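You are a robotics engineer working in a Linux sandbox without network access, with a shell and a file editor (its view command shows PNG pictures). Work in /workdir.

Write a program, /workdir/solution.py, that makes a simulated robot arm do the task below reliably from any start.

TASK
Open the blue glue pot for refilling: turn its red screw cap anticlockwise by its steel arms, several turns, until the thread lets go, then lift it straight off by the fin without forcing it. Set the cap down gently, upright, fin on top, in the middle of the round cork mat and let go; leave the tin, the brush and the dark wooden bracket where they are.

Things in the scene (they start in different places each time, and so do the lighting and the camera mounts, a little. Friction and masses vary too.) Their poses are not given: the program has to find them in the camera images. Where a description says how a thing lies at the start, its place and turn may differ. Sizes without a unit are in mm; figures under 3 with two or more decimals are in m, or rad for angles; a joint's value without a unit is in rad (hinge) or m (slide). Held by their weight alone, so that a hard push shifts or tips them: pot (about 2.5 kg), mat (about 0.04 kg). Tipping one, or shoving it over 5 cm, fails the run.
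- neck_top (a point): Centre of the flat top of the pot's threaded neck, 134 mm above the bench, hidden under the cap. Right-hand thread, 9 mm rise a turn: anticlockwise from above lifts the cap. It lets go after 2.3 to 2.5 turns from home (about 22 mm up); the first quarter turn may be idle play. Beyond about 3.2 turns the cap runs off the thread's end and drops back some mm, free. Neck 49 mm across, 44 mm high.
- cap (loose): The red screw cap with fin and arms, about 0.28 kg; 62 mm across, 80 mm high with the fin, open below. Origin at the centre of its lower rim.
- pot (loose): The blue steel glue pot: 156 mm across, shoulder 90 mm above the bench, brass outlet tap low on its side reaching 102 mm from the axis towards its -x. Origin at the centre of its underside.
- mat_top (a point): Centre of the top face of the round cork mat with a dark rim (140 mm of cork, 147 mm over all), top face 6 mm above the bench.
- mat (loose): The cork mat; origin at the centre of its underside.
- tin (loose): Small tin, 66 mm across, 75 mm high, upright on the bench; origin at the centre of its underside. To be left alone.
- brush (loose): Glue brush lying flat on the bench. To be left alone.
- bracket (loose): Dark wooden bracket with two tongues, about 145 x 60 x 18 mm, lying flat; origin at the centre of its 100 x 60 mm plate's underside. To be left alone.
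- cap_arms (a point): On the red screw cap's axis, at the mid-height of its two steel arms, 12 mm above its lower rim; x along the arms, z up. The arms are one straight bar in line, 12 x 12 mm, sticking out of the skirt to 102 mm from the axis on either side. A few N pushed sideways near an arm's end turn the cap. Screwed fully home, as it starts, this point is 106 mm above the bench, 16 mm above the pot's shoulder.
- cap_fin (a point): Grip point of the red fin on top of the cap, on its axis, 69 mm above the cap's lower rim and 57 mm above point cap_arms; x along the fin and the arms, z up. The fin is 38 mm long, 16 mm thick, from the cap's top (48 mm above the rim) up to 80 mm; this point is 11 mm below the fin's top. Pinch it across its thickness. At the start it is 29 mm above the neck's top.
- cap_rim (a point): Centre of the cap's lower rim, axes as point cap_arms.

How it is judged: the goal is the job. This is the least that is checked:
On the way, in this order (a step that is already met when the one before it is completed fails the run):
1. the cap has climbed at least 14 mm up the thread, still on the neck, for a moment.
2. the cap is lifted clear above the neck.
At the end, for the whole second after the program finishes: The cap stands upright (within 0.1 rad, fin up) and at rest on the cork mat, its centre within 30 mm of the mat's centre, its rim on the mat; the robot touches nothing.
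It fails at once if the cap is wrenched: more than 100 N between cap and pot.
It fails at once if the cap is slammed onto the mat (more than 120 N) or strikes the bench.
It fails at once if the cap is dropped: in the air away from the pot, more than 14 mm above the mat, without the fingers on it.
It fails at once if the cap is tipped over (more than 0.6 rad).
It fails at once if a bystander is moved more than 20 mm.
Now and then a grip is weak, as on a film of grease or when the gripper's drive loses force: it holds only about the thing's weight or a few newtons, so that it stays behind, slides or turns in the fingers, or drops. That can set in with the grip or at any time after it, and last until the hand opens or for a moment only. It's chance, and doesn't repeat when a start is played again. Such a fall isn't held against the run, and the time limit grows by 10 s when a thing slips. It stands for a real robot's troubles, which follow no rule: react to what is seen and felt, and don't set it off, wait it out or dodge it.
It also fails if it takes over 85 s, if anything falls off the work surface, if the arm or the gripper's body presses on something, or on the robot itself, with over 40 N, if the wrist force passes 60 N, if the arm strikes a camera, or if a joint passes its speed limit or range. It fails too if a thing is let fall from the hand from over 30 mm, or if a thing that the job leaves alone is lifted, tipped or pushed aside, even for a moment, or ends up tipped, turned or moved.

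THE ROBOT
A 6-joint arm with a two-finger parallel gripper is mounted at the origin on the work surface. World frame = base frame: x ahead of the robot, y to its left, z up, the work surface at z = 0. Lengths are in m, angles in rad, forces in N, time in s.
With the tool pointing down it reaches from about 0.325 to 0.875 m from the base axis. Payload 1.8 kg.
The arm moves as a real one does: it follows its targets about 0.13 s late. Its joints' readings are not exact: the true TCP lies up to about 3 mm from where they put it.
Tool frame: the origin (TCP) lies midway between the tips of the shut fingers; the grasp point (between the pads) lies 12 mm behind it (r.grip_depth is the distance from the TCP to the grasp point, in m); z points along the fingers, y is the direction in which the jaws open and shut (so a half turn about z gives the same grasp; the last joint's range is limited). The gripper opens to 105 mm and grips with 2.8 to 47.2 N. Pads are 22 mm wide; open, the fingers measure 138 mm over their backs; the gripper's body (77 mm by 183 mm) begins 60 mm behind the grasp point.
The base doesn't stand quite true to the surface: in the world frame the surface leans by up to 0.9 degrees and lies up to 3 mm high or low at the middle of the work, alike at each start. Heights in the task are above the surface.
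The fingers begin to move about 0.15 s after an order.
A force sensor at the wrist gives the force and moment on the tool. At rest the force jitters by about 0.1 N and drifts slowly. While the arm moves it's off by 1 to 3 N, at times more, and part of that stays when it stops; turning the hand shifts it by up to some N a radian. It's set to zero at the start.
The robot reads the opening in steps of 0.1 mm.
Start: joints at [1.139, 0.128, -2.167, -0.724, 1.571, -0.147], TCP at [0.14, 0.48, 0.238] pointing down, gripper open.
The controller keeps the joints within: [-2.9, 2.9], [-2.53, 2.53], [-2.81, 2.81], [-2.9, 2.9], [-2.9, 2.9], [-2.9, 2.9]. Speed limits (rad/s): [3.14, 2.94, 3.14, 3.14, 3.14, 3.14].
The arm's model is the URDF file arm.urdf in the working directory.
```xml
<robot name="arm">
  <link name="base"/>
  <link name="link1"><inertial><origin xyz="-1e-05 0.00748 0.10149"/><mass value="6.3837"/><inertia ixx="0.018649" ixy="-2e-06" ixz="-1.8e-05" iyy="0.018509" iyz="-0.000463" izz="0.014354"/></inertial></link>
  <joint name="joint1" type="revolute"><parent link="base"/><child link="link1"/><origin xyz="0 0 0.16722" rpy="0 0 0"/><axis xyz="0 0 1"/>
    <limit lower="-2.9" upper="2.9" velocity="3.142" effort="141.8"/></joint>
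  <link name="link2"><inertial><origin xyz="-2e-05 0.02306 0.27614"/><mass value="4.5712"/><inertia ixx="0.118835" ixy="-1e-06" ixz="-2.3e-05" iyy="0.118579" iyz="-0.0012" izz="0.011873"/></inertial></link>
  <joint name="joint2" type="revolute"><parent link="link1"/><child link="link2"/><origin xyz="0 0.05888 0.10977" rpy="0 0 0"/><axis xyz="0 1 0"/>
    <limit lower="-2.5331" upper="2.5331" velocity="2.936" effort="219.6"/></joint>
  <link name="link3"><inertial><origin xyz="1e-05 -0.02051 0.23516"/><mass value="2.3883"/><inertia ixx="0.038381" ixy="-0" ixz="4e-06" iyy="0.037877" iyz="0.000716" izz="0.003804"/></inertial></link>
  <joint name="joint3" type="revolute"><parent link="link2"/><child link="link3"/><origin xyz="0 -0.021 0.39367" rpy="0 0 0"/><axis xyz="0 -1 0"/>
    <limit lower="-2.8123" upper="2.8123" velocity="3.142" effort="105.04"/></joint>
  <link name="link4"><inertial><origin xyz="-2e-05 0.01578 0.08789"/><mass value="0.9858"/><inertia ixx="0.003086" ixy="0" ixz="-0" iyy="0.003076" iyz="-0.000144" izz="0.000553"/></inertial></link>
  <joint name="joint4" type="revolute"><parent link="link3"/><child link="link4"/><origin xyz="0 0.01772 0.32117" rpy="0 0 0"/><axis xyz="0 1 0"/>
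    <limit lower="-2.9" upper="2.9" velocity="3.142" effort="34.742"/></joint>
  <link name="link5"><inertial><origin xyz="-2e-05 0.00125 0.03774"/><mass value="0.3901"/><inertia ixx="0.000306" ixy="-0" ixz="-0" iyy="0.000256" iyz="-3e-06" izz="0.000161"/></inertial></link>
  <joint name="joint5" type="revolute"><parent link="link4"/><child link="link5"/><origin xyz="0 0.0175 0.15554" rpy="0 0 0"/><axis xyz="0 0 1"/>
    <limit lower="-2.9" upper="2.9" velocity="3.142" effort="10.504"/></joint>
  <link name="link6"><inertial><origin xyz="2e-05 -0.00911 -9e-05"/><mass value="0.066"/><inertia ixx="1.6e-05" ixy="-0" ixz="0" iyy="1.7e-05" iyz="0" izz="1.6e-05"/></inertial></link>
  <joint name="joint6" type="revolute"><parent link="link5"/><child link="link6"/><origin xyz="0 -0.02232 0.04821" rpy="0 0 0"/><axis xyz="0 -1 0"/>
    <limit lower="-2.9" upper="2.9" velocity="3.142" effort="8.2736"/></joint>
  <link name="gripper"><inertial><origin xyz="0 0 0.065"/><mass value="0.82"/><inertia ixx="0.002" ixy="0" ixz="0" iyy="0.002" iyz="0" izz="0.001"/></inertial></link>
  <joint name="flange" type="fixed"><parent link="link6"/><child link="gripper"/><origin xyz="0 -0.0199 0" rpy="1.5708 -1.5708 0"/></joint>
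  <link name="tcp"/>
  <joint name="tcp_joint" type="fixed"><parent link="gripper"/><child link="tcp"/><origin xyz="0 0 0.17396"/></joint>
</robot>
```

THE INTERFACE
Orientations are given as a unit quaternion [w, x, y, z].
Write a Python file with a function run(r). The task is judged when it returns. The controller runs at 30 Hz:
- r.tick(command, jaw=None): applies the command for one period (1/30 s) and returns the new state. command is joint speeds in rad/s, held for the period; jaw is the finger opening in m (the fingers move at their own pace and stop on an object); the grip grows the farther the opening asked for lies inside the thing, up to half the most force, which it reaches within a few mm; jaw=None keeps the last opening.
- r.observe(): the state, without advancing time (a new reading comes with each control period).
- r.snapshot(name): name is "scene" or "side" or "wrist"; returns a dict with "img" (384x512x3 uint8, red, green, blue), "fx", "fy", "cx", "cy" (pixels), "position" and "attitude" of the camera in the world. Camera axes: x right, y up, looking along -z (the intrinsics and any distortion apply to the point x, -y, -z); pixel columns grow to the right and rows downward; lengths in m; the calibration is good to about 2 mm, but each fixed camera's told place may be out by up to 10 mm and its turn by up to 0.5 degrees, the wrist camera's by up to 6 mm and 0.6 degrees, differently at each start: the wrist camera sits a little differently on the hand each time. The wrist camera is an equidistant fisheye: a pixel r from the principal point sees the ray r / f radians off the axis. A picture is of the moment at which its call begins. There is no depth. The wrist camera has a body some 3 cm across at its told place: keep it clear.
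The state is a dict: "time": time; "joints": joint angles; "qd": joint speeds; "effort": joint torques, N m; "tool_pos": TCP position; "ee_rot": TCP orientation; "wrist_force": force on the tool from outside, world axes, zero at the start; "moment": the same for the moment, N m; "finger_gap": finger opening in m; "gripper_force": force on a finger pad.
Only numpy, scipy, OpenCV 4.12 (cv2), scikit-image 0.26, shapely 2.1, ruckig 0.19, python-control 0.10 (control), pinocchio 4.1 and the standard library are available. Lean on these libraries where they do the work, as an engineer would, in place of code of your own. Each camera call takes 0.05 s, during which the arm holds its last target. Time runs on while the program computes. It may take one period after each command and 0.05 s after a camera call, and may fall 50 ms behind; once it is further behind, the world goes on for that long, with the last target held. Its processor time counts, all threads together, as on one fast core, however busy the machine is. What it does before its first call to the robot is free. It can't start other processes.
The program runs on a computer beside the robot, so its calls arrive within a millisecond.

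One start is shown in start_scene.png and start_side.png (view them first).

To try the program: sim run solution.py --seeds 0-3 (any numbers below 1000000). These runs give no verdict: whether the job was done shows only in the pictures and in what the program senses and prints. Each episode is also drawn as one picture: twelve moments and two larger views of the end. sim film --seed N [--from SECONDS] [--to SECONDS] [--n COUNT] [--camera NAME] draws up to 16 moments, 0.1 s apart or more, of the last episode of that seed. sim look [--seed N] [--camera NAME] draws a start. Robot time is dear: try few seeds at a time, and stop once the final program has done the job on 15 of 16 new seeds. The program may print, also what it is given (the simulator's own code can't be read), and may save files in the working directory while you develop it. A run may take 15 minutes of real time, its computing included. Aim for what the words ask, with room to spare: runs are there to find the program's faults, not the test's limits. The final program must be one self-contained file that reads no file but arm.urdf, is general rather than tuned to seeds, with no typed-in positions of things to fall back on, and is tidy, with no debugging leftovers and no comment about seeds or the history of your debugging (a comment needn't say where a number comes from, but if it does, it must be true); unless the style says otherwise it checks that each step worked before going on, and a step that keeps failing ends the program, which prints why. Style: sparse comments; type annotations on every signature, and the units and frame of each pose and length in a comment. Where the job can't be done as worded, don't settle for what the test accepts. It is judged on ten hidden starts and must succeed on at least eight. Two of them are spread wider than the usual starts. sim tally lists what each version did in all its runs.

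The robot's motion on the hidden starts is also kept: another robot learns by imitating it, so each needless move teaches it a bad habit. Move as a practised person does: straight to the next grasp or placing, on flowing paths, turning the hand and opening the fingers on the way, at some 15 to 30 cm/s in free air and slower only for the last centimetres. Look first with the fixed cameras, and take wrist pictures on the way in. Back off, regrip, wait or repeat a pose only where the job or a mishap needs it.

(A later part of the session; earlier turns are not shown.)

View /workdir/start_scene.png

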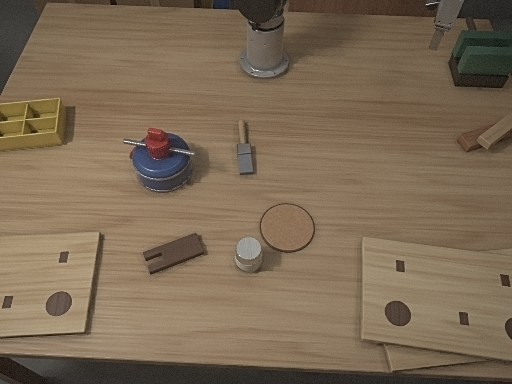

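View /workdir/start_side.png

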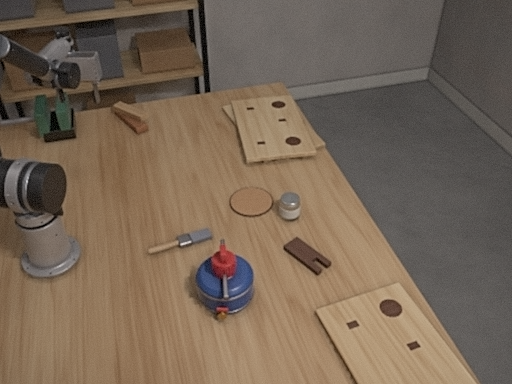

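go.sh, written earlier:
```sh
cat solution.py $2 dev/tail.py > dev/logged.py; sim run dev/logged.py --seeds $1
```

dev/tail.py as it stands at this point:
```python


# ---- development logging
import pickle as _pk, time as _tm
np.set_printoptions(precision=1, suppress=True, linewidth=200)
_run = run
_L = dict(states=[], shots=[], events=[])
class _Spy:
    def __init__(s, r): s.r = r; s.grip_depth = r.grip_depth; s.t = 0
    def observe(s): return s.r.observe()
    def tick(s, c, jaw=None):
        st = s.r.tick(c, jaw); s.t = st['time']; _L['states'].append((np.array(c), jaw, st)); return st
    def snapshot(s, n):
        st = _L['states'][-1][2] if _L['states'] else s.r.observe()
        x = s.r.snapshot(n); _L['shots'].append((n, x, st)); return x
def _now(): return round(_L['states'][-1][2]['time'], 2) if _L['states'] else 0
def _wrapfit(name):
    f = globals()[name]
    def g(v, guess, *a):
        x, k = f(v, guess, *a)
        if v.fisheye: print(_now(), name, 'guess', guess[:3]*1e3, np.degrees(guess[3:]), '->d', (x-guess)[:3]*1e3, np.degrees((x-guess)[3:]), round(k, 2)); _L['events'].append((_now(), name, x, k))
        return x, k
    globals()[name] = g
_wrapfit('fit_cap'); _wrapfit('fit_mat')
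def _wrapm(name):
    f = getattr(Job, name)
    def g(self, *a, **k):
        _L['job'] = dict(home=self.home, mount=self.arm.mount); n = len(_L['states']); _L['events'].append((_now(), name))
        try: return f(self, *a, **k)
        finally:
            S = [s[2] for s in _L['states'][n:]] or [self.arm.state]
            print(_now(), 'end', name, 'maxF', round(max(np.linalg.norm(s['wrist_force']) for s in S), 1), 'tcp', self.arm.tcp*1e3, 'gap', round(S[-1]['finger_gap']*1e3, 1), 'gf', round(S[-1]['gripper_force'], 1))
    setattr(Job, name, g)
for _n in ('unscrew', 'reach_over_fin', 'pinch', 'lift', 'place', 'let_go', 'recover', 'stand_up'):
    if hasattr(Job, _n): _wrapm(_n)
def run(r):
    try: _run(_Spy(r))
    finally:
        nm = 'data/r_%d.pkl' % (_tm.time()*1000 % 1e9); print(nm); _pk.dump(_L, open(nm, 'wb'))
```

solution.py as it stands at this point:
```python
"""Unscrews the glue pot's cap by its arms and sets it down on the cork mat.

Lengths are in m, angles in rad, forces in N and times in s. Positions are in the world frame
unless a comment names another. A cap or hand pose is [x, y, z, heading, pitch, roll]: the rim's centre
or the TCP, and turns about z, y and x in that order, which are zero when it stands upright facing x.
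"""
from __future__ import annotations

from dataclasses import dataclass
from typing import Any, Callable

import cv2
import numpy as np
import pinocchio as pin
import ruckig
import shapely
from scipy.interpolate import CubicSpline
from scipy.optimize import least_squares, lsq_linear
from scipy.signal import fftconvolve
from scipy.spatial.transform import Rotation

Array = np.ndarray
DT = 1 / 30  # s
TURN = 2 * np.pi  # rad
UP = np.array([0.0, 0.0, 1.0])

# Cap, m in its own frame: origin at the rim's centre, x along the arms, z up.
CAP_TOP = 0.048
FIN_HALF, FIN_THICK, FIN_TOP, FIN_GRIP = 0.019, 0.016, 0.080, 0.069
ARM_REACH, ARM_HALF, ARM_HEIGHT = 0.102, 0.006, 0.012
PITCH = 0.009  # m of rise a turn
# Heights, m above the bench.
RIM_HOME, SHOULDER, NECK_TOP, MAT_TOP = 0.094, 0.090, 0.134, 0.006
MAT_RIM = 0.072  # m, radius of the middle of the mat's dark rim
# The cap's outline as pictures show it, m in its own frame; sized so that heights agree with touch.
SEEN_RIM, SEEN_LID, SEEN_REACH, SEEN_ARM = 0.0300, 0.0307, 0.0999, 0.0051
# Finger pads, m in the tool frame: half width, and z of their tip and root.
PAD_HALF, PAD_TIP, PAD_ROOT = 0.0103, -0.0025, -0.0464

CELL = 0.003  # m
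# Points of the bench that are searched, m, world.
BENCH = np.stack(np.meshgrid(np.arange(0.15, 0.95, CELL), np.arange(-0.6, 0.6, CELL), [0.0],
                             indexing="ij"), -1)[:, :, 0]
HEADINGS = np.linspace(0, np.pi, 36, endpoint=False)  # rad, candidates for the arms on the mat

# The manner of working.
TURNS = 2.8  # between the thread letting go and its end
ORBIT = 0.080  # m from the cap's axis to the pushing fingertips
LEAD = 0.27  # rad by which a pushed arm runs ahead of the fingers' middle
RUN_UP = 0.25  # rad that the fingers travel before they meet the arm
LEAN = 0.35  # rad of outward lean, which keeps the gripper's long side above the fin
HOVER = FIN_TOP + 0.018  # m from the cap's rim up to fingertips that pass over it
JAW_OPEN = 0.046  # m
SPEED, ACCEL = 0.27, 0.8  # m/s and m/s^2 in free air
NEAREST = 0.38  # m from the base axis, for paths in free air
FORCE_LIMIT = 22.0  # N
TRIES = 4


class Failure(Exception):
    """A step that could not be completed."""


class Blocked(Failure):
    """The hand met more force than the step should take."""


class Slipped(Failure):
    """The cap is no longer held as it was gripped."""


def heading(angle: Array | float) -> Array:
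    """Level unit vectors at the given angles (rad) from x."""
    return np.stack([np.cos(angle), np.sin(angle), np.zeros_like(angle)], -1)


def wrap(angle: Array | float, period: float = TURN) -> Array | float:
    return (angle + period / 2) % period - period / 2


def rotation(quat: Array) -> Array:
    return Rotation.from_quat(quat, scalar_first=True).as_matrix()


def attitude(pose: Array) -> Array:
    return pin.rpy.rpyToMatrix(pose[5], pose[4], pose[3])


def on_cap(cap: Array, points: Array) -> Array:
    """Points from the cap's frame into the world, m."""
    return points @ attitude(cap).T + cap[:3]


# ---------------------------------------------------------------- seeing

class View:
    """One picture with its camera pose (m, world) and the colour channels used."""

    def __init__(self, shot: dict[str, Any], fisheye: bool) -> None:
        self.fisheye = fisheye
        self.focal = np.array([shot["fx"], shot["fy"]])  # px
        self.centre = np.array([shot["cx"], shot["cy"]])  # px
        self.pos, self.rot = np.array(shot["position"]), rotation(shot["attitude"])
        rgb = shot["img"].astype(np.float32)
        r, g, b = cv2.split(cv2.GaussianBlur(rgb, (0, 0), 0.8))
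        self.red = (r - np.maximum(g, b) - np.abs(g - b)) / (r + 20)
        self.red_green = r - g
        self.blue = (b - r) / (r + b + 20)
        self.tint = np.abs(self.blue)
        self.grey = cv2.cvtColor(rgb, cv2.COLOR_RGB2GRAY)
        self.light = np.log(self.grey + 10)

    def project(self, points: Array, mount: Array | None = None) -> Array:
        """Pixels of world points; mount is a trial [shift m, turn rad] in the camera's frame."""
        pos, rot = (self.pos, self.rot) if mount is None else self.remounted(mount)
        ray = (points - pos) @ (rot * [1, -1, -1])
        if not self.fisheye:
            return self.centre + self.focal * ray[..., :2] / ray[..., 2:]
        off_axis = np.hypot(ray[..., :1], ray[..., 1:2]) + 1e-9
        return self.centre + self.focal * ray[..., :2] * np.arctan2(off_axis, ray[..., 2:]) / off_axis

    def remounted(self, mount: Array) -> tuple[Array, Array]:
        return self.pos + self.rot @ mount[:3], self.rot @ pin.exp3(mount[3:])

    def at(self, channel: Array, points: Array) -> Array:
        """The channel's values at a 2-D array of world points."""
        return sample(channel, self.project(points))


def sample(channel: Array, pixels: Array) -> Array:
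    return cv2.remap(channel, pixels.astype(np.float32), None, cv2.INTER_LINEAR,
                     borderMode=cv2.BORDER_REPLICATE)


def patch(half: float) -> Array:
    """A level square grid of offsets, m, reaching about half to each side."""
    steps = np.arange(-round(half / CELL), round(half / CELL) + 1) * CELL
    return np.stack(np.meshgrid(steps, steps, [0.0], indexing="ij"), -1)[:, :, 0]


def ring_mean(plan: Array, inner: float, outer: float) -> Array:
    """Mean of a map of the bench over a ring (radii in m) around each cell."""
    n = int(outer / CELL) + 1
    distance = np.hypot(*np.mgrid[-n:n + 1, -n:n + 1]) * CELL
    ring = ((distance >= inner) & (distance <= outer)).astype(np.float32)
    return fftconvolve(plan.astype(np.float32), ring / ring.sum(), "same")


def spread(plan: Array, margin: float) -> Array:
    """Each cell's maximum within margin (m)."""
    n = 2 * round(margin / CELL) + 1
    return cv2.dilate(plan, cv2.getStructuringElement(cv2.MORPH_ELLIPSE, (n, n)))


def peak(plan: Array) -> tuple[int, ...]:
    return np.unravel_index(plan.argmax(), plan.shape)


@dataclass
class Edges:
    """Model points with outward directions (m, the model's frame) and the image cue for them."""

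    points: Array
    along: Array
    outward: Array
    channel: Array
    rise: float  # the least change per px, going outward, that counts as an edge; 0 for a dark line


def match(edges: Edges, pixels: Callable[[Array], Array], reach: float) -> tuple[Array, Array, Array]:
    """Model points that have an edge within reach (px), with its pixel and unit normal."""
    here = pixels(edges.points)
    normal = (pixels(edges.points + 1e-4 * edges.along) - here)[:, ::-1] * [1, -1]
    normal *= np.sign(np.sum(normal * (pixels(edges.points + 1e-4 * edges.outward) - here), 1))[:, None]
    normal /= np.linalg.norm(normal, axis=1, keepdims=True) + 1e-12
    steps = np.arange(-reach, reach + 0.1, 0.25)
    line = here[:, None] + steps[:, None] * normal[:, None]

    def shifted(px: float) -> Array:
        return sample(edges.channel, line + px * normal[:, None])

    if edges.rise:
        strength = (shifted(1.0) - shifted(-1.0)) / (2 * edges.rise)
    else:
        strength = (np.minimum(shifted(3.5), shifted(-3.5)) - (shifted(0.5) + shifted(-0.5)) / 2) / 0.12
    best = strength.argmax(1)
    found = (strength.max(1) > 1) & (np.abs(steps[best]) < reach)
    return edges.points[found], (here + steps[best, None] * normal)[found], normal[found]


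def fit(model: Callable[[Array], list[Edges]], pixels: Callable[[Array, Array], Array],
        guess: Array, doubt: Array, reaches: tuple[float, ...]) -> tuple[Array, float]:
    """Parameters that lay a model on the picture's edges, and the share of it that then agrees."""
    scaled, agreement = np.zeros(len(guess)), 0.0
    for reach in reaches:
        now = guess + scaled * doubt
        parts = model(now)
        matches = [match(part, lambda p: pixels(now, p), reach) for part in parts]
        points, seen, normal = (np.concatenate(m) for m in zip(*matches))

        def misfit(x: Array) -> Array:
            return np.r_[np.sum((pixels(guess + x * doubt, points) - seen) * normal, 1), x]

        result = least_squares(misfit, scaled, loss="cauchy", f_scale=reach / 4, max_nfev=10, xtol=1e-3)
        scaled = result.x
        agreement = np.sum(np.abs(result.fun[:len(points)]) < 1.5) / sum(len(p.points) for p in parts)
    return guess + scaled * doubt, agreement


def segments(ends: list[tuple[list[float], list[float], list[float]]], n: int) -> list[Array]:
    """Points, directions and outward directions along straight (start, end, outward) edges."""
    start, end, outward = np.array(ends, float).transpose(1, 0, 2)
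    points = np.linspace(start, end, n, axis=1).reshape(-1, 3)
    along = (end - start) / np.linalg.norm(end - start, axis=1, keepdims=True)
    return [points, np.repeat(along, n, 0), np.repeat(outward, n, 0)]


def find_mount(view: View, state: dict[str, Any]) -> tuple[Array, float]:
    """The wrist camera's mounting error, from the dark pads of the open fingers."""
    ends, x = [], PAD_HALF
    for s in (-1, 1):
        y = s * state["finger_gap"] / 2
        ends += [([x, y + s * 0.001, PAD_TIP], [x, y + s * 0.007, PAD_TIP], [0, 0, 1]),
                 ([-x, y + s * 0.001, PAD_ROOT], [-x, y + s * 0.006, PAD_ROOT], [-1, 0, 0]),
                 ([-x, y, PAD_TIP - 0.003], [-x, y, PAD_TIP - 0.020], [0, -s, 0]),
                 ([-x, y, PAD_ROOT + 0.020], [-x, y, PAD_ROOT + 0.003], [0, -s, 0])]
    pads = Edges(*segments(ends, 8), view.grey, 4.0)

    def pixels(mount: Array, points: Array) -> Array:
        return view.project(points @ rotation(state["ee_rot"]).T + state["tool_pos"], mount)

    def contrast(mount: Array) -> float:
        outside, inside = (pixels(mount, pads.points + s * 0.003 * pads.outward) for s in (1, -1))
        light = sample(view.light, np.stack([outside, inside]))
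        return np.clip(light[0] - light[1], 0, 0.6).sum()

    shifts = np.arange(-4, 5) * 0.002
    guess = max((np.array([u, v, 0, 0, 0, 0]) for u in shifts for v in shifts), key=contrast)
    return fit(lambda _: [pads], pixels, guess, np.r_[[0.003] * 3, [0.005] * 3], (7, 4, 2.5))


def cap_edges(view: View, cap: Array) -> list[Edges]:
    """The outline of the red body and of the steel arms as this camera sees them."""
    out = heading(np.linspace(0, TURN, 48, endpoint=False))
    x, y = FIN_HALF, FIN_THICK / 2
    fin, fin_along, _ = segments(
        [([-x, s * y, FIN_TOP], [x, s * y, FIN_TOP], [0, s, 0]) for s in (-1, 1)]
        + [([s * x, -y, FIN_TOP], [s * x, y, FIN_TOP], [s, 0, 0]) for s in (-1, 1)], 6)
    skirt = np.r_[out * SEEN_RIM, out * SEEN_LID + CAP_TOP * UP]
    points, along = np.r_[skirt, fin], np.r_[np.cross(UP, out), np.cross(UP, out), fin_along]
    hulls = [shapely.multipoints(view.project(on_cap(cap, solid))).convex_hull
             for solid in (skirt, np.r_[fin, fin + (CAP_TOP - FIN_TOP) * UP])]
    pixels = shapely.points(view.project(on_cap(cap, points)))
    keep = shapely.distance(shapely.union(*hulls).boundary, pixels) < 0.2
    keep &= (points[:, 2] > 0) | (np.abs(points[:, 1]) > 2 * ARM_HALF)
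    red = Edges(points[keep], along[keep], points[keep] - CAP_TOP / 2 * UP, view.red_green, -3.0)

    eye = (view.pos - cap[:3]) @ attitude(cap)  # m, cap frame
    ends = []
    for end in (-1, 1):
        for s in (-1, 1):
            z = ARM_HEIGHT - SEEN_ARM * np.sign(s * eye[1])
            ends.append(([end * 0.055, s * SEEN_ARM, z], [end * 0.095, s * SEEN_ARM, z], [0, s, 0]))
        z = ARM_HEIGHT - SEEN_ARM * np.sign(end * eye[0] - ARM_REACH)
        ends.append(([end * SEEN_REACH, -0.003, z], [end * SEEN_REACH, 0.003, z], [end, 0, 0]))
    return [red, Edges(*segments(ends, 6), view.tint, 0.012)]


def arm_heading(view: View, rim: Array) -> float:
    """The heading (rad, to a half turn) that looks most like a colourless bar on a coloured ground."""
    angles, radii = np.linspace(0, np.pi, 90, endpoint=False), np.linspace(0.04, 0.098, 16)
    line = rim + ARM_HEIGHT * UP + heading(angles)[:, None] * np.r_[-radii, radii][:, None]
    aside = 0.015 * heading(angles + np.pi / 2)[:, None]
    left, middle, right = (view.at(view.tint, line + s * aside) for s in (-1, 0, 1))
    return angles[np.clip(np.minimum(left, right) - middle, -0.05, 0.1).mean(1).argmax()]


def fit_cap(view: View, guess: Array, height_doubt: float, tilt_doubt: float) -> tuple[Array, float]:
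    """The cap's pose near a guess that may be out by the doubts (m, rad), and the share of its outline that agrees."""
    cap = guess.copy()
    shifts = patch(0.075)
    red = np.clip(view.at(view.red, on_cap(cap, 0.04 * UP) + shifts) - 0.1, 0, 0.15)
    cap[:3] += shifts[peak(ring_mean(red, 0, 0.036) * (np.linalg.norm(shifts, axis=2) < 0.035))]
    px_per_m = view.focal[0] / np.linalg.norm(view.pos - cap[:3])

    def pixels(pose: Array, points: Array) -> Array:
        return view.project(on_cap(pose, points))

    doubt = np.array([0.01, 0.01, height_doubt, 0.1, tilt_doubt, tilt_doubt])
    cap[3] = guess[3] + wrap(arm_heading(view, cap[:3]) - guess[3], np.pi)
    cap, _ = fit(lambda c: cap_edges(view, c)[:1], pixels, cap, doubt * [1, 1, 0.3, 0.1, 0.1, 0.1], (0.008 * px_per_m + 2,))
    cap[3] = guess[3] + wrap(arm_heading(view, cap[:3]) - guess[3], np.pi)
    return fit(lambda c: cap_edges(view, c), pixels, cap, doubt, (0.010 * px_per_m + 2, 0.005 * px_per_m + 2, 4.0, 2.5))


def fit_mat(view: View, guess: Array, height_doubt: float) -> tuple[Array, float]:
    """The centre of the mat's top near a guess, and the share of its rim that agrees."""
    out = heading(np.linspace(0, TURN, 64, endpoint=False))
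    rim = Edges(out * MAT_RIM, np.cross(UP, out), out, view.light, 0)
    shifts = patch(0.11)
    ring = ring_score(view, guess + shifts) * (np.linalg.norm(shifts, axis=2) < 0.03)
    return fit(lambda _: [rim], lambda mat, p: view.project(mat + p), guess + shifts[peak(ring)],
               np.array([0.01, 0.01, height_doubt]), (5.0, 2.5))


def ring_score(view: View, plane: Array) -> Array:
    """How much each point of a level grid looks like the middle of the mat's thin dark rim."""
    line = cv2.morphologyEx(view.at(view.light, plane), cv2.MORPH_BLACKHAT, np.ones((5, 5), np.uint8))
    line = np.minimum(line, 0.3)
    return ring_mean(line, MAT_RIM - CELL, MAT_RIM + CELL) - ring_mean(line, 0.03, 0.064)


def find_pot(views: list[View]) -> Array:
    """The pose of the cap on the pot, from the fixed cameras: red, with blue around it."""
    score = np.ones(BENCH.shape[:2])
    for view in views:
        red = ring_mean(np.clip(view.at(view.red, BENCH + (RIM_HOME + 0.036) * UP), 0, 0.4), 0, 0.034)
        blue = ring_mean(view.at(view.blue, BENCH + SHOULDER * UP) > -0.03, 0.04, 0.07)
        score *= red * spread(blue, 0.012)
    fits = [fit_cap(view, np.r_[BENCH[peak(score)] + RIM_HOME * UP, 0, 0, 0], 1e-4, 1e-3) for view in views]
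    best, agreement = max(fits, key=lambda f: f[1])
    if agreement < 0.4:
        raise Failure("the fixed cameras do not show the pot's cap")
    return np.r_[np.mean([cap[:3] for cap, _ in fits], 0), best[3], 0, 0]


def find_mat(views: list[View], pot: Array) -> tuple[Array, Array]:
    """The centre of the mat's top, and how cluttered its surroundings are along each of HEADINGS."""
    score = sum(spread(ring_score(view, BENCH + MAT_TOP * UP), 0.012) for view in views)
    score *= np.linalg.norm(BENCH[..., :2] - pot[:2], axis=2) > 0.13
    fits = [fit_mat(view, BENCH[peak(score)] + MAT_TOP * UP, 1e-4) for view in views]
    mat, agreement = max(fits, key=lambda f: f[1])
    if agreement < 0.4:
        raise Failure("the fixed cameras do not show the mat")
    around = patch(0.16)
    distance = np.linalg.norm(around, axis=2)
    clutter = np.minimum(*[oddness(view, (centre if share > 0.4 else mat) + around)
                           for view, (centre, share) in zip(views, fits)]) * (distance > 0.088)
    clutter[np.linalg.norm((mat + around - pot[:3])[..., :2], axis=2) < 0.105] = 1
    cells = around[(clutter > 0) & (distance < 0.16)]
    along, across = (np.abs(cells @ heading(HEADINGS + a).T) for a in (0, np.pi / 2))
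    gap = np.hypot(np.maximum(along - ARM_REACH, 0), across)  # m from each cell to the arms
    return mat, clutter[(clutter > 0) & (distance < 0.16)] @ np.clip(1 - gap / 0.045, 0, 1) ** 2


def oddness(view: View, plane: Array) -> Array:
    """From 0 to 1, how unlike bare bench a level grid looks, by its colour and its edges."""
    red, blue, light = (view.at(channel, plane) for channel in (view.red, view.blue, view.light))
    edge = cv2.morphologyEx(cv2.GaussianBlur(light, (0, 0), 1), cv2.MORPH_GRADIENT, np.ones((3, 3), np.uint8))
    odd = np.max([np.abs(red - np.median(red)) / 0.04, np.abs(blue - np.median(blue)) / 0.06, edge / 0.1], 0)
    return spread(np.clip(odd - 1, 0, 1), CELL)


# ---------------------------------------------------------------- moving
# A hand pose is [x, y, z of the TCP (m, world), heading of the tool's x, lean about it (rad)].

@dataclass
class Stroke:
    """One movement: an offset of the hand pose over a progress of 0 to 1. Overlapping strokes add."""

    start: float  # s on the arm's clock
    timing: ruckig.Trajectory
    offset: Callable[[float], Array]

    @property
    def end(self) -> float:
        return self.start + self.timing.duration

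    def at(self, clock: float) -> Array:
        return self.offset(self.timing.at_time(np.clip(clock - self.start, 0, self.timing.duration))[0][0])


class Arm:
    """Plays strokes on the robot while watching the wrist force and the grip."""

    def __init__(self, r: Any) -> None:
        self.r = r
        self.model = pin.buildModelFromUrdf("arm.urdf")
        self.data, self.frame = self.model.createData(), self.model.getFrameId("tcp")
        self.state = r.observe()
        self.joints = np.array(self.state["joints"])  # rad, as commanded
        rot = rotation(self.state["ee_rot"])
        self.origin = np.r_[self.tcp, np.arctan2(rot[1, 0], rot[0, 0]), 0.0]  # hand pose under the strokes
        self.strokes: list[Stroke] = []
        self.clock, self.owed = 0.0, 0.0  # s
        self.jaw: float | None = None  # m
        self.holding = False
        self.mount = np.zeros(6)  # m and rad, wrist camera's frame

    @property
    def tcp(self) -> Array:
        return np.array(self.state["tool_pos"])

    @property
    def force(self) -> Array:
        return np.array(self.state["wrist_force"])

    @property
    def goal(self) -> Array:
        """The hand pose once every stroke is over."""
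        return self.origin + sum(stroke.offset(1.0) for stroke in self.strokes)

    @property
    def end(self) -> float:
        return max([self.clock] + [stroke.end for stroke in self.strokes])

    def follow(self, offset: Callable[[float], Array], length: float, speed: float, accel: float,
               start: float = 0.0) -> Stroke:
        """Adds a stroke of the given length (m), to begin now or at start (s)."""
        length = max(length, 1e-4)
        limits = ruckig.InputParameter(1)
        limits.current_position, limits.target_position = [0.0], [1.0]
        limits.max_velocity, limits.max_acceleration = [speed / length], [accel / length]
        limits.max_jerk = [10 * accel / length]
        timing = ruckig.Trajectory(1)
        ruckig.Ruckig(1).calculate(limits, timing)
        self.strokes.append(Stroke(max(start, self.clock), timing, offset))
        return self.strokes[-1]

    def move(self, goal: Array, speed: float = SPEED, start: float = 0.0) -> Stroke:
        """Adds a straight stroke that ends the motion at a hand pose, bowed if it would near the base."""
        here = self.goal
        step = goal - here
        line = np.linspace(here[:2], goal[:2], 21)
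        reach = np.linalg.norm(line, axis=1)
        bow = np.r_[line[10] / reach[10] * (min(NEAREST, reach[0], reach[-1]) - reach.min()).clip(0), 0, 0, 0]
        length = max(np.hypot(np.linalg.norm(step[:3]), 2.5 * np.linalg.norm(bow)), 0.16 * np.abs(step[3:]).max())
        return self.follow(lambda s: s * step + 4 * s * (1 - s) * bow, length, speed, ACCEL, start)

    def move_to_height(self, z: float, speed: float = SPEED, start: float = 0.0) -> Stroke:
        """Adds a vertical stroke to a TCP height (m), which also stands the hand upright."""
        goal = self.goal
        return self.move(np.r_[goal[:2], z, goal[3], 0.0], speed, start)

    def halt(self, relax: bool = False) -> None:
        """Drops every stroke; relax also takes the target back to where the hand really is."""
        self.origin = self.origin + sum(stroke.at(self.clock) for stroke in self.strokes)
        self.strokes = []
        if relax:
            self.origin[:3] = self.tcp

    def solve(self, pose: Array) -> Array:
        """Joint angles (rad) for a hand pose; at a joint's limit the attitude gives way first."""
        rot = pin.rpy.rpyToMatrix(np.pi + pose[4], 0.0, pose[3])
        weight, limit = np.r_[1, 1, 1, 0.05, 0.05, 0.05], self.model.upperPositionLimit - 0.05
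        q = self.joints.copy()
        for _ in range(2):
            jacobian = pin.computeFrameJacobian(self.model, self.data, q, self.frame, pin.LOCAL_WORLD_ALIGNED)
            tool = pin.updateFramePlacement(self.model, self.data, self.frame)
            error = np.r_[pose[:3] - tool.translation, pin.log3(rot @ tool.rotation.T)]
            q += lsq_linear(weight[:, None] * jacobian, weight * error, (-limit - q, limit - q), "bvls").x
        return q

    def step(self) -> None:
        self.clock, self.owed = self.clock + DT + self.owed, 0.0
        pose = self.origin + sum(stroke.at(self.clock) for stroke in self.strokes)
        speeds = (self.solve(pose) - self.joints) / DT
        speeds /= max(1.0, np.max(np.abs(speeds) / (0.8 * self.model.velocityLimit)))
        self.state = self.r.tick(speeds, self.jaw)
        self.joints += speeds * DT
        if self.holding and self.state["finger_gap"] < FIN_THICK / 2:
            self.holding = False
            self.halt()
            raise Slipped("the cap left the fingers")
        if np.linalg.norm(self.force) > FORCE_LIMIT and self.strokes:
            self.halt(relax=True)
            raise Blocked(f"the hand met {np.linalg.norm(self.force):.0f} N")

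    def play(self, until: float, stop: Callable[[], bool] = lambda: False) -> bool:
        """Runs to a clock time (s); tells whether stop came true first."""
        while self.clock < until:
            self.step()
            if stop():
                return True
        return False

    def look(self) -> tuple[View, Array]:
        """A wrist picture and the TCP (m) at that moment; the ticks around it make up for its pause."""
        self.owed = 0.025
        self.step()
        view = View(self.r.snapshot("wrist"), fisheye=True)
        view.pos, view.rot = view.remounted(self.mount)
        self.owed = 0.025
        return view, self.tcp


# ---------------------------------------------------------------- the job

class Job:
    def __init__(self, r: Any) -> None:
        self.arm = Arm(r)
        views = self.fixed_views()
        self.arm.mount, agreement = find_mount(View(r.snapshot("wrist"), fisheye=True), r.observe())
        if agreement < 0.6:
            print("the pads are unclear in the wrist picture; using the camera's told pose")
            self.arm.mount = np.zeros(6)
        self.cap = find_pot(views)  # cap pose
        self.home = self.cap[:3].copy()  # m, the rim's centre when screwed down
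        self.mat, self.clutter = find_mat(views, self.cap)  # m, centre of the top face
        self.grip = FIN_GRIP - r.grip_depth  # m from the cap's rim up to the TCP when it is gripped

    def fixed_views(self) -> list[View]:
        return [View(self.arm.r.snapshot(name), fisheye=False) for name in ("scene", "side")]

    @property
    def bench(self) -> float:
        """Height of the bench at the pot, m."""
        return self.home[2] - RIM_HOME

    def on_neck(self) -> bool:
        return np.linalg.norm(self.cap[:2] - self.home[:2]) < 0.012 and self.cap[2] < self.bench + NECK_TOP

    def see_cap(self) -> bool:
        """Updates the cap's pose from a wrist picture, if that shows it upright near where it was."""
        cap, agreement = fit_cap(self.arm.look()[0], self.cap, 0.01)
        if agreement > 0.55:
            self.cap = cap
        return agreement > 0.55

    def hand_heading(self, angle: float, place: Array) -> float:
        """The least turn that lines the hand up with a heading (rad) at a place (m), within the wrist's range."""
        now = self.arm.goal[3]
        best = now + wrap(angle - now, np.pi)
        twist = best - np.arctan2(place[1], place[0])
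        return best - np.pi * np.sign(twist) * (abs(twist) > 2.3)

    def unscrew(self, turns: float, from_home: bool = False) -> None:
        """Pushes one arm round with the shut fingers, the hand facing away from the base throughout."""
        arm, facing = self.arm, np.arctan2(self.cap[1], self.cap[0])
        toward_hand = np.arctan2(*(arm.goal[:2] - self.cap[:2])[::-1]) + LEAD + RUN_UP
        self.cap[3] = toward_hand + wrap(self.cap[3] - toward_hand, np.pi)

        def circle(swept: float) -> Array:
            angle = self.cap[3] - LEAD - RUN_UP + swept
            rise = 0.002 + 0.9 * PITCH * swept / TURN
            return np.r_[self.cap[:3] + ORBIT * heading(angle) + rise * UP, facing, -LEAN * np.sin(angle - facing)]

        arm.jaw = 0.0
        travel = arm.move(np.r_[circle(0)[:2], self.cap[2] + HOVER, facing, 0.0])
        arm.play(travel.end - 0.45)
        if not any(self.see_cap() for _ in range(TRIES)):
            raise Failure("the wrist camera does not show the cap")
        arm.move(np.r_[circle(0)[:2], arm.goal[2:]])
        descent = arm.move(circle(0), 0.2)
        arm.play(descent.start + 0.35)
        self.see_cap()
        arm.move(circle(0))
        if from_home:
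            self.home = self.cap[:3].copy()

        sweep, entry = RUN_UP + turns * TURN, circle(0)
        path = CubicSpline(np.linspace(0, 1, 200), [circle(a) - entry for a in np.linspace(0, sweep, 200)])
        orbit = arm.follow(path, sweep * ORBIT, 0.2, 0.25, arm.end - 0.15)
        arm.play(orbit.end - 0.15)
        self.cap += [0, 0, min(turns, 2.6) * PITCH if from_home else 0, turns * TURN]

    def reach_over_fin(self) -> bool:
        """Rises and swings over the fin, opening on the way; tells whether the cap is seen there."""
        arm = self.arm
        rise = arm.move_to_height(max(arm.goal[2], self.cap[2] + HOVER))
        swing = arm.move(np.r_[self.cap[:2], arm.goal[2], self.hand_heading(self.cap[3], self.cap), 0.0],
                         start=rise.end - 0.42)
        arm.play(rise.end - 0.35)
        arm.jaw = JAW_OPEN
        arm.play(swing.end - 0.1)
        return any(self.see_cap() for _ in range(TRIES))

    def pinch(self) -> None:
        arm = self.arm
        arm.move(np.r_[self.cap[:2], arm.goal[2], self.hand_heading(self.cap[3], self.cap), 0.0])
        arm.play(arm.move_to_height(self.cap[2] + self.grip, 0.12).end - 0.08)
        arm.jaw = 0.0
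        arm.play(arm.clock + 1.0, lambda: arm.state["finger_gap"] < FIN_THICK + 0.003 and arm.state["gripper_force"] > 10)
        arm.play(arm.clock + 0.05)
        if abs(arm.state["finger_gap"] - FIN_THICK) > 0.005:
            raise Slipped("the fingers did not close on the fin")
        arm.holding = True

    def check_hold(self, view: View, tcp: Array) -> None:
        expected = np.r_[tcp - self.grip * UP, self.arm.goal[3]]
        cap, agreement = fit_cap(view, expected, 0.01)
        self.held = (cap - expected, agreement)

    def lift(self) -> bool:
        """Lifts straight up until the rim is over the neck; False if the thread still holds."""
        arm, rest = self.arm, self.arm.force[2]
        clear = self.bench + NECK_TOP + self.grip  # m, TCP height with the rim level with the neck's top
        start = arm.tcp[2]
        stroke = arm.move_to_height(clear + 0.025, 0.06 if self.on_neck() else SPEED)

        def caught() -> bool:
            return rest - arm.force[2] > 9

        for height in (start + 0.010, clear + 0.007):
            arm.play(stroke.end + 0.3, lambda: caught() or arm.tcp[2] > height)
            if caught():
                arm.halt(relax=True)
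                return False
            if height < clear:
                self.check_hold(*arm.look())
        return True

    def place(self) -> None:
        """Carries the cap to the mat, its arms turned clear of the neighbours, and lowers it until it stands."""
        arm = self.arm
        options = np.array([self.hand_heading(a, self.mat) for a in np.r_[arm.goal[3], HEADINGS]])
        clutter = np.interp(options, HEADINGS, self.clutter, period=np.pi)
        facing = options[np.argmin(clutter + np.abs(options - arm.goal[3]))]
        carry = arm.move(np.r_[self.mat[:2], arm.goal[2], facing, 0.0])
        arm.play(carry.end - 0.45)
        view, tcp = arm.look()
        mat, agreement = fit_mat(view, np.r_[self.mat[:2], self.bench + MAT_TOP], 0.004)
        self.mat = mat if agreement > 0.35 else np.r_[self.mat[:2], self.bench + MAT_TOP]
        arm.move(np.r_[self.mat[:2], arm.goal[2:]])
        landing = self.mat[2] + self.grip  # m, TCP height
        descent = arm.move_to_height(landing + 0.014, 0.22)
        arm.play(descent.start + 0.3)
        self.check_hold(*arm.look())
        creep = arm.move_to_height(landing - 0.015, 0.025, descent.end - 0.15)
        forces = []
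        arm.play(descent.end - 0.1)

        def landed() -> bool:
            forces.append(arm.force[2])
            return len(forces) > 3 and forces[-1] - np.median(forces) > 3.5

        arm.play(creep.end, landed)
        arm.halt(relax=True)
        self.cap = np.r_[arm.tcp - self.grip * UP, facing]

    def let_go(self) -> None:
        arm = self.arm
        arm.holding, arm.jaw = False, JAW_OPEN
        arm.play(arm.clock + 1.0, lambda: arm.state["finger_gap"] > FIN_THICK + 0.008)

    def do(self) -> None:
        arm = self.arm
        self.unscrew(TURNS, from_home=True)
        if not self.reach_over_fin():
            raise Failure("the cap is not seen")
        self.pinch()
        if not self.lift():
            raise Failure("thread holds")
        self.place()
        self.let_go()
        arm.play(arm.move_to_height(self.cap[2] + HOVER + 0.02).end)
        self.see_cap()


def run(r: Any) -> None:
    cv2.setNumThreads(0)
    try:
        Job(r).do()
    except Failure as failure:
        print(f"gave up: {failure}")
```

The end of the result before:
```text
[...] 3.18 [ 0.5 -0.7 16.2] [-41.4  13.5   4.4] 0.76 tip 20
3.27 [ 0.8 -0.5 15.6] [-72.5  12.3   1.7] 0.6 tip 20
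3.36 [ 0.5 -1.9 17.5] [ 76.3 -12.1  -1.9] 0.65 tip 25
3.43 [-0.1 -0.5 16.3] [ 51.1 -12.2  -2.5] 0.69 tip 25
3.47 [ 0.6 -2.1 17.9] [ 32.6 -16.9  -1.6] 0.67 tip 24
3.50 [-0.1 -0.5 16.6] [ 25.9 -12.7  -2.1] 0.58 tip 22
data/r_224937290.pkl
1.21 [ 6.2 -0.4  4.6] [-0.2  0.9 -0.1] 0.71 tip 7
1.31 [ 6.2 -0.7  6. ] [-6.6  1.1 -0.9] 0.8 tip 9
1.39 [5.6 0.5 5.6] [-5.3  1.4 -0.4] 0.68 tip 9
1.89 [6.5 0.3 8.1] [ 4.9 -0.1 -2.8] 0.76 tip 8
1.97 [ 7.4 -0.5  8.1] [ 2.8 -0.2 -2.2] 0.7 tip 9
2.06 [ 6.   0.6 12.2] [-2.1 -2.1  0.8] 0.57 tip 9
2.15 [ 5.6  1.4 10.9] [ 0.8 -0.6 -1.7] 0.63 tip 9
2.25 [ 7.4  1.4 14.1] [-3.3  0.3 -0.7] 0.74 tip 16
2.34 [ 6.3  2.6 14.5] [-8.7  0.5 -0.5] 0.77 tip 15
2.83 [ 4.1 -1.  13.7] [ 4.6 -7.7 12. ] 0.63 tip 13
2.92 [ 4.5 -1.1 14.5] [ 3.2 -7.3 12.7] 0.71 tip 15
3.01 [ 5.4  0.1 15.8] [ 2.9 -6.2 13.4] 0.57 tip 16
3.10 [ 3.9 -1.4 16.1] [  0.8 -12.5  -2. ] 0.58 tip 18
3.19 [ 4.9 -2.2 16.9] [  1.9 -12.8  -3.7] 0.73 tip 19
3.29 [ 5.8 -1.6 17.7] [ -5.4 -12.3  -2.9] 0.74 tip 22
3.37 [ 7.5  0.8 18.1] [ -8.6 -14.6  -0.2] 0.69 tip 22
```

```bash
cd /workdir; python3 - <<'E'
s=open('solution.py').read()
s=s.replace("TURNS = 2.8  # between the thread letting go and its end","TURNS = 2.6  # past the thread's letting go, and short of where the loose cap starts to sag askew")
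s=s.replace("# A hand pose is [x, y, z of the TCP (m, world), heading of the tool's x, lean about it (rad)].\n","")
s=s.replace('''def on_cap(''','''def frame(pose: Array) -> pin.SE3:
    return pin.SE3(attitude(pose), pose[:3])


def pose_of(place: pin.SE3, near: float) -> Array:
    """A frame as a pose whose heading is the one nearest to near (rad)."""
    roll, pitch, yaw = pin.rpy.matrixToRpy(place.rotation)
    return np.r_[place.translation, near + wrap(yaw - near), pitch, roll]


def upright(position: Array, angle: float) -> Array:
    return np.r_[position, angle, 0.0, 0.0]


def turned_to(cap: Array, near: float) -> Array:
    """The same pose of the two-fold symmetric cap, written with the heading nearest to near (rad)."""
    halves = round((near - cap[3]) / np.pi)
    return np.r_[cap[:3], cap[3] + halves * np.pi, cap[4:] * (-1.0) ** halves]


def tilt(pose: Array) -> float:
    return np.arccos(attitude(pose)[2, 2])


def bearing(offset: Array) -> float:
    return np.arctan2(offset[1], offset[0])


def on_cap(''')
s=s.replace("UP = np.array([0.0, 0.0, 1.0])\n","UP = np.array([0.0, 0.0, 1.0])\nDOWNWARD = np.diag([1.0, -1.0, -1.0])  # the tool's axes in those of a hand pose\n")
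s=s.replace('''        rot = rotation(self.state["ee_rot"])
        self.origin = np.r_[self.tcp, np.arctan2(rot[1, 0], rot[0, 0]), 0.0]  # hand pose under the strokes
''','''        self.origin = pose_of(self.hand, 0.0)  # hand pose to which the strokes add
''')
s=s.replace('''    @property
    def force(''','''    @property
    def hand(self) -> pin.SE3:
        return pin.SE3(rotation(self.state["ee_rot"]) @ DOWNWARD, self.tcp)

    @property
    def force(''')
s=s.replace(".clip(0), 0, 0, 0]",".clip(0), 0, 0, 0, 0]")
s=s.replace('''TCP height (m), which also stands the hand upright."""
        goal = self.goal
        return self.move(np.r_[goal[:2], z, goal[3], 0.0], speed, start)''','''TCP height (m)."""
        return self.move(np.r_[self.goal[:2], z, self.goal[3:]], speed, start)''')
s=s.replace("rot = pin.rpy.rpyToMatrix(np.pi + pose[4], 0.0, pose[3])","rot = attitude(pose) @ DOWNWARD")
s=s.replace("self.data, self.frame =","self.data, self.tool =").replace("self.frame","self.tool")
s=s.replace('''def look(self) -> tuple[View, Array]:
        """A wrist picture and the TCP (m) at that moment; the ticks''','''def look(self) -> View:
        """A wrist picture; the ticks''').replace("return view, self.tcp","return view")
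s=s[:s.index("class Job:")]+'''class Job:
    def __init__(self, r: Any) -> None:
        self.arm = Arm(r)
        views = self.fixed_views()
        self.arm.mount, agreement = find_mount(View(r.snapshot("wrist"), fisheye=True), r.observe())
        if agreement < 0.6:
            print("the pads are unclear in the wrist picture; using the camera's told pose")
            self.arm.mount = np.zeros(6)
        self.cap = find_pot(views)  # cap pose
        self.home = self.cap[:3].copy()  # m, the rim's centre when screwed down
        self.mat, self.clutter = find_mat(views, self.cap)  # m, centre of the top face
        self.grip = pin.SE3(np.eye(3), (FIN_GRIP - r.grip_depth) * UP)  # the hand in the cap's frame, as meant
        self.hold = self.grip  # the same, as last seen

    def fixed_views(self) -> list[View]:
        return [View(self.arm.r.snapshot(name), fisheye=False) for name in ("scene", "side")]

    @property
    def bench(self) -> float:
        """Height of the bench at the pot, m."""
        return self.home[2] - RIM_HOME

    @property
    def carried(self) -> Array:
        """The pose of the cap in the fingers."""
        return pose_of(self.arm.hand * self.hold.inverse(), self.arm.goal[3])

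    def hand_for(self, cap: Array) -> Array:
        """The hand pose that holds the cap at a pose."""
        return pose_of(frame(cap) * self.hold, cap[3])

    def on_neck(self) -> bool:
        return np.linalg.norm(self.cap[:2] - self.home[:2]) < 0.012 and self.cap[2] < self.bench + NECK_TOP

    def on_mat(self) -> bool:
        off = self.cap[:3] - self.mat
        return np.linalg.norm(off[:2]) < 0.018 and abs(off[2]) < 0.008 and tilt(self.cap) < 0.09

    def see_cap(self, tilt_doubt: float) -> bool:
        """Updates the cap's pose from a wrist picture, if that shows it near where it was thought to be."""
        cap, agreement = fit_cap(self.arm.look(), self.cap, 0.01, tilt_doubt)
        if agreement > 0.55:
            self.cap = cap
        return agreement > 0.55

    def hand_heading(self, angle: float, place: Array) -> float:
        """The least turn that lines the hand up with a heading (rad) at a place (m), within the wrist's range."""
        now = self.arm.goal[3]
        best = now + wrap(angle - now, np.pi)
        twist = best - bearing(place)
        return best - np.pi * np.sign(twist) * (abs(twist) > 2.3)

    def unscrew(self, turns: float, from_home: bool = False) -> None:
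        """Pushes one arm round with the shut fingers, the hand facing away from the base throughout."""
        arm, facing = self.arm, bearing(self.cap)
        self.cap = turned_to(self.cap, bearing(arm.goal - self.cap) + LEAD + RUN_UP)

        def circle(swept: float) -> Array:
            angle = self.cap[3] - LEAD - RUN_UP + swept
            tip = self.cap[:3] + ORBIT * heading(angle) + (0.002 + 0.9 * PITCH * swept / TURN) * UP
            return np.r_[tip, facing, 0.0, -LEAN * np.sin(angle - facing)]

        arm.jaw = 0.0
        travel = arm.move(upright(np.r_[circle(0)[:2], self.cap[2] + HOVER], facing))
        arm.play(travel.end - 0.45)
        if from_home and not any(self.see_cap(0.001) for _ in range(TRIES)):
            raise Failure("the wrist camera does not show the cap")
        arm.move(np.r_[circle(0)[:2], arm.goal[2:]])
        descent = arm.move(circle(0), 0.2, 0.0 if from_home else travel.end - 0.2)
        if from_home:
            arm.play(descent.start + 0.35)
            self.see_cap(0.001)
            arm.move(circle(0))
            self.home = self.cap[:3].copy()

        sweep, progress = RUN_UP + turns * TURN, np.linspace(0, 1, 100)
        path = CubicSpline(progress, np.array([circle(s * sweep) for s in progress]) - circle(0))
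        orbit = arm.follow(path, sweep * ORBIT, 0.2, 0.25, arm.end - 0.2)
        arm.play(orbit.end - 0.15)
        rim = np.r_[self.home[:2], min(self.cap[2] + turns * PITCH, self.home[2] + TURNS * PITCH)]
        self.cap = upright(rim, self.cap[3] + turns * TURN)

    def reach_over_fin(self) -> bool:
        """Rises and swings over the fin, opening on the way; tells whether the cap is seen there."""
        arm = self.arm
        above = upright(self.cap[:3] + HOVER * UP, self.hand_heading(self.cap[3], self.cap))
        rise = arm.move(upright(np.r_[arm.goal[:2], above[2]], arm.goal[3]))
        swing = arm.move(above, start=rise.end - 0.42)
        arm.play(rise.end - 0.35)
        arm.jaw = JAW_OPEN
        arm.play(arm.end - 0.2)
        return any(self.see_cap(0.1) for _ in range(TRIES))

    def pinch(self) -> None:
        arm, self.hold = self.arm, self.grip
        self.cap = turned_to(self.cap, self.hand_heading(self.cap[3], self.cap))
        grasp = self.hand_for(self.cap if tilt(self.cap) > 0.06 else upright(self.cap[:3], self.cap[3]))
        shaft = attitude(grasp)[:, 2]
        line_up = arm.move(grasp + np.r_[shaft * (arm.goal[2] - grasp[2]) / shaft[2], 0, 0, 0])
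        arm.play(arm.move(grasp, 0.12, line_up.end - 0.35).end - 0.08)
        arm.jaw = 0.0
        arm.play(arm.clock + 1.0,
                 lambda: arm.state["finger_gap"] < FIN_THICK + 0.003 and arm.state["gripper_force"] > 10)
        arm.play(arm.clock + 0.05)
        if abs(arm.state["finger_gap"] - FIN_THICK) > 0.005:
            raise Slipped("the fingers did not close on the fin")
        arm.holding = True

    def see_hold(self) -> float:
        """Updates how the cap lies in the fingers; returns how far (m) it has slid down in them."""
        view = self.arm.look()
        cap, agreement = fit_cap(view, self.carried, 0.01, 0.05)
        if agreement > 0.5:
            self.hold = frame(cap).inverse() * self.arm.hand
        return self.hold.translation[2] - self.grip.translation[2]

    def lift(self) -> bool:
        """Lifts straight up until the rim is over the neck; False if the thread still holds."""
        arm, rest, start = self.arm, self.arm.force[2], self.carried
        neck = self.bench + NECK_TOP  # m
        axis = self.home[:2] if self.on_neck() and tilt(start) > 0.05 else start[:2]
        arm.move(self.hand_for(upright(np.r_[axis, start[2] + 0.008], start[3])), 0.08)
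        stroke = arm.move(self.hand_for(upright(np.r_[axis, neck + 0.025], start[3])),
                          0.06 if self.on_neck() else SPEED, arm.end - 0.1)

        def caught() -> bool:
            return rest - arm.force[2] > 9

        for height in (start[2] + 0.010, neck + 0.007):
            arm.play(stroke.end + 0.3, lambda: caught() or self.carried[2] > height)
            if caught():
                arm.halt(relax=True)
                return False
            if height < neck and self.see_hold() > 0.006:
                raise Slipped("the cap stayed behind in the fingers")
        return True

    def place(self) -> None:
        """Carries the cap to the mat, its arms turned clear of the neighbours, and lowers it until it stands."""
        arm = self.arm
        options = np.array([self.hand_heading(a, self.mat) for a in np.r_[arm.goal[3], HEADINGS]])
        clutter = np.interp(options, HEADINGS, self.clutter, period=np.pi)
        facing = options[np.argmin(clutter + np.abs(options - arm.goal[3]))]
        self.mat[2] = self.bench + MAT_TOP

        def over_mat() -> Array:
            pose = self.hand_for(upright(self.mat, facing))
            return np.r_[pose[:2], arm.goal[2], pose[3:]]

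        arm.play(arm.move(over_mat()).end - 0.45)
        mat, agreement = fit_mat(arm.look(), self.mat, 0.004)
        if agreement > 0.35:
            self.mat = mat
        arm.move(over_mat())
        descent = arm.move(self.hand_for(upright(self.mat + 0.012 * UP, facing)), 0.22)
        arm.play(descent.start + 0.3)
        self.see_hold()
        arm.move(self.hand_for(upright(self.mat + 0.012 * UP, facing)))
        self.lower(0.027)

    def lower(self, depth: float) -> None:
        """Creeps on down, by at most depth (m), until something takes the cap's weight."""
        arm, forces = self.arm, []
        creep = arm.move_to_height(arm.goal[2] - depth, 0.025, arm.end - 0.15)
        arm.play(creep.start)

        def landed() -> bool:
            forces.append(arm.force[2])
            return len(forces) > 3 and forces[-1] - np.median(forces) > 3.5

        arm.play(creep.end, landed)
        arm.halt(relax=True)

    def let_go(self) -> None:
        arm = self.arm
        if arm.holding:
            self.cap = self.carried
        arm.holding, arm.jaw = False, JAW_OPEN
        arm.play(arm.clock + 1.0, lambda: arm.state["finger_gap"] > FIN_THICK + 0.008)

    def do(self) -> None:
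        self.unscrew(TURNS, from_home=True)
        if not self.reach_over_fin():
            raise Failure("the cap is not seen")
        self.pinch()
        if not self.lift():
            raise Failure("thread holds")
        self.place()
        self.let_go()
        self.reach_over_fin()
        self.arm.play(self.arm.end)
        print(self.on_mat(), (self.cap[:3] - self.mat) * 1e3, tilt(self.cap))


def run(r: Any) -> None:
    cv2.setNumThreads(0)
    try:
        Job(r).do()
    except Failure as failure:
        print(f"gave up: {failure}")
'''
open('solution.py','w').write(s)
t=open('dev/tail.py').read()
t=t.replace("name, x, k))","name, x.copy(), k))").replace("        finally:\n","        finally:\n            _L['job']['home'] = self.home\n")
open('dev/tail.py','w').write(t)
E
sh dev/go.sh 2-5 | tee out.txt
```

```text
seed 2: ran (14.46 s, 0.19 s of it while the program computed)
  peaks (forces smoothed over 0.04 s; joint_speed as a share of its limit): {'wrist_N': 9.81, 'joint_speed': 0.58}
  printed:
    2.34 fit_cap guess [565.2  77.7  94. ] [209.  -0.  -0.] ->d [-10.   -9.2  -7. ] [-1.5  0.   0. ] 0.76
    2.76 fit_cap guess [555.2  68.5  87. ] [207.4   0.    0. ] ->d [-0.8  1.1  2.1] [ 0.2 -0.   0. ] 0.76
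    10.44 end unscrew maxF 3.3 tcp [613.2 121.1 111.6] gap 0.5 gf 0.1
    11.71 fit_cap guess [554.5  69.6 112.6] [1143.7    0.     0. ] ->d [ 0.6  0.5 -0.9] [ 5.8  0.7 -0.1] 0.82
    11.71 end reach_over_fin maxF 2.7 tcp [560.7  81.7 212.7] gap 46.0 gf 0.0
    12.76 end pinch maxF 6.4 tcp [556.2  70.7 172. ] gap 15.9 gf 23.5
    13.16 end lift maxF 10.3 tcp [553.6  70.4 173. ] gap 15.9 gf 23.6
    gave up: thread holds
    data/r_225106225.pkl
seed 3: ran (17.63 s, 0.2 s of it while the program computed)
  peaks (forces smoothed over 0.04 s; joint_speed as a share of its limit): {'wrist_N': 30.37, 'joint_speed': 0.54}
  printed:
    1.65 fit_cap guess [391.1 193.1  94. ] [212.2  -0.   -0. ] ->d [-10.2  14.7  -8.4] [-1.4 -0.   0. ] 0.86
    2.07 fit_cap guess [380.9 207.8  85.6] [210.8  -0.    0. ] ->d [-0.5  0.1  0.4] [-0.6 -0.   0. ] 0.73
    9.75 end unscrew maxF 4.0 tcp [436.3 261.6 111.7] gap 0.5 gf 0.2
    10.85 fit_cap guess [380.4 207.9 109.4] [1146.2    0.     0. ] ->d [-0.   0.4 -0.5] [ 5.9  0.4 -0.4] 0.77
    10.85 end reach_over_fin maxF 2.6 tcp [391.7 223.6 209.5] gap 46.0 gf 0.0
    11.9 end pinch maxF 2.3 tcp [381.8 209.3 168.3] gap 15.9 gf 23.5
    12.47 fit_cap guess [380.  208.3 123. ] [72.1  0.2  0.3] ->d [-0.4 -1.7 -2. ] [-0.5 -0.1  0.3] 0.53
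    12.65 end lift maxF 9.9 tcp [381.9 209.  194. ] gap 15.9 gf 23.6
    14.02 fit_mat guess [ 409.1 -146.1   -2. ] [] ->d [-10.8   1.    0. ] [] 0.47
    14.4 fit_cap guess [ 406.2 -144.2  143.1] [45.2 -0.4 -1. ] ->d [0.3 0.2 0.5] [ 0.1  0.1 -1.3] 0.6
    15.52 end place maxF 19.1 tcp [ 401.4 -146.1   59.9] gap 15.9 gf 23.6
    15.75 end let_go maxF 34.8 tcp [ 400.6 -145.6   58.3] gap 24.9 gf 0.0
    16.15 fit_cap guess [ 400.1 -146.7    0.8] [44.9 -0.1 -0.3] ->d [ 1.2 -0.8  0.1] [ 0.2  0.3 -0.7] 0.87
    16.15 end reach_over_fin maxF 2.6 tcp [ 400.6 -145.6   77.6] gap 46.0 gf 0.0
    True [ 3.  -2.3  2.9] 0.01719889257273276
    data/r_225107445.pkl
seed 4: ran (16.07 s, 0.32 s of it while the program computed)
  peaks (forces smoothed over 0.04 s; joint_speed as a share of its limit): {'wrist_N': 8.37, 'joint_speed': 0.49}
  printed:
    3.39 fit_cap guess [ 493. -258.   94.] [208.1  -0.   -0. ] ->d [ 7.3  6.  -5. ] [ 0.5 -0.   0. ] 0.76
    3.81 fit_cap guess [ 500.2 -252.    89. ] [208.6  -0.    0. ] ->d [ 0.1 -0.9  1.1] [ 0.1  0.  -0. ] 0.93
    11.46 end unscrew maxF 5.5 tcp [ 557.6 -199.8  113.6] gap 0.5 gf 0.1
    13.03 fit_cap guess [ 500.3 -253.   113.4] [1144.7    0.     0. ] ->d [ 0.9  0.5 -1.7] [-3.8 -0.7 -0.2] 0.84
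    13.03 end reach_over_fin maxF 5.5 tcp [ 508.1 -242.6  213. ] gap 46.0 gf 0.0
    14.01 end pinch maxF 6.3 tcp [ 502.4 -252.6  172.2] gap 15.9 gf 23.5
    14.61 fit_cap guess [ 501.  -251.8  127.6] [-119.1    0.1   -0.3] ->d [-2.  -1.7 -7.1] [-0.1 -2.8 -2.5] 0.54
    14.61 end lift maxF 10.7 tcp [ 501.2 -252.   185.1] gap 15.9 gf 23.6
    gave up: the cap stayed behind in the fingers
    data/r_225101957.pkl
seed 5: ran (15.08 s, 0.33 s of it while the program computed)
  peaks (forces smoothed over 0.04 s; joint_speed as a share of its limit): {'wrist_N': 5.08, 'joint_speed': 0.51}
  printed:
    2.97 fit_cap guess [587.5 -98.9  94. ] [98.6 -0.  -0. ] ->d [-0.6  0.6 -7.1] [0.8 0.  0. ] 0.83
    3.45 fit_cap guess [586.9 -98.3  86.9] [99.4  0.   0. ] ->d [-0.1  0.9  2.1] [0. 0. 0.] 0.74
    11.18 end unscrew maxF 4.7 tcp [ 622.1 -169.3  114.6] gap 0.5 gf 0.1
    12.22 fit_cap guess [586.8 -97.4 112.4] [1035.4    0.     0. ] ->d [1.1 0.2 2.3] [ 1.   2.8 -0.7] 0.72
    12.22 end reach_over_fin maxF 4.7 tcp [ 599.2 -114.9  211.3] gap 45.9 gf 0.0
    13.17 end pinch maxF 4.0 tcp [588.9 -97.7 173.5] gap 15.9 gf 23.6
    13.73 fit_cap guess [587.6 -97.3 129.2] [-43.6   0.2  -0.1] ->d [-0.9 -1.1 -7.8] [ 1.  -2.8 -1.6] 0.55
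    13.73 end lift maxF 9.3 tcp [587.8 -97.3 186.7] gap 15.9 gf 23.6
    gave up: the cap stayed behind in the fingers
    data/r_225102649.pkl
seed 2 drawn, picture: /workdir/pics/film_25_2.png
seed 3 drawn, picture: /workdir/pics/film_25_3.png
seed 4 drawn, picture: /workdir/pics/film_25_4.png
seed 5 drawn, picture: /workdir/pics/film_25_5.png
4 run
```

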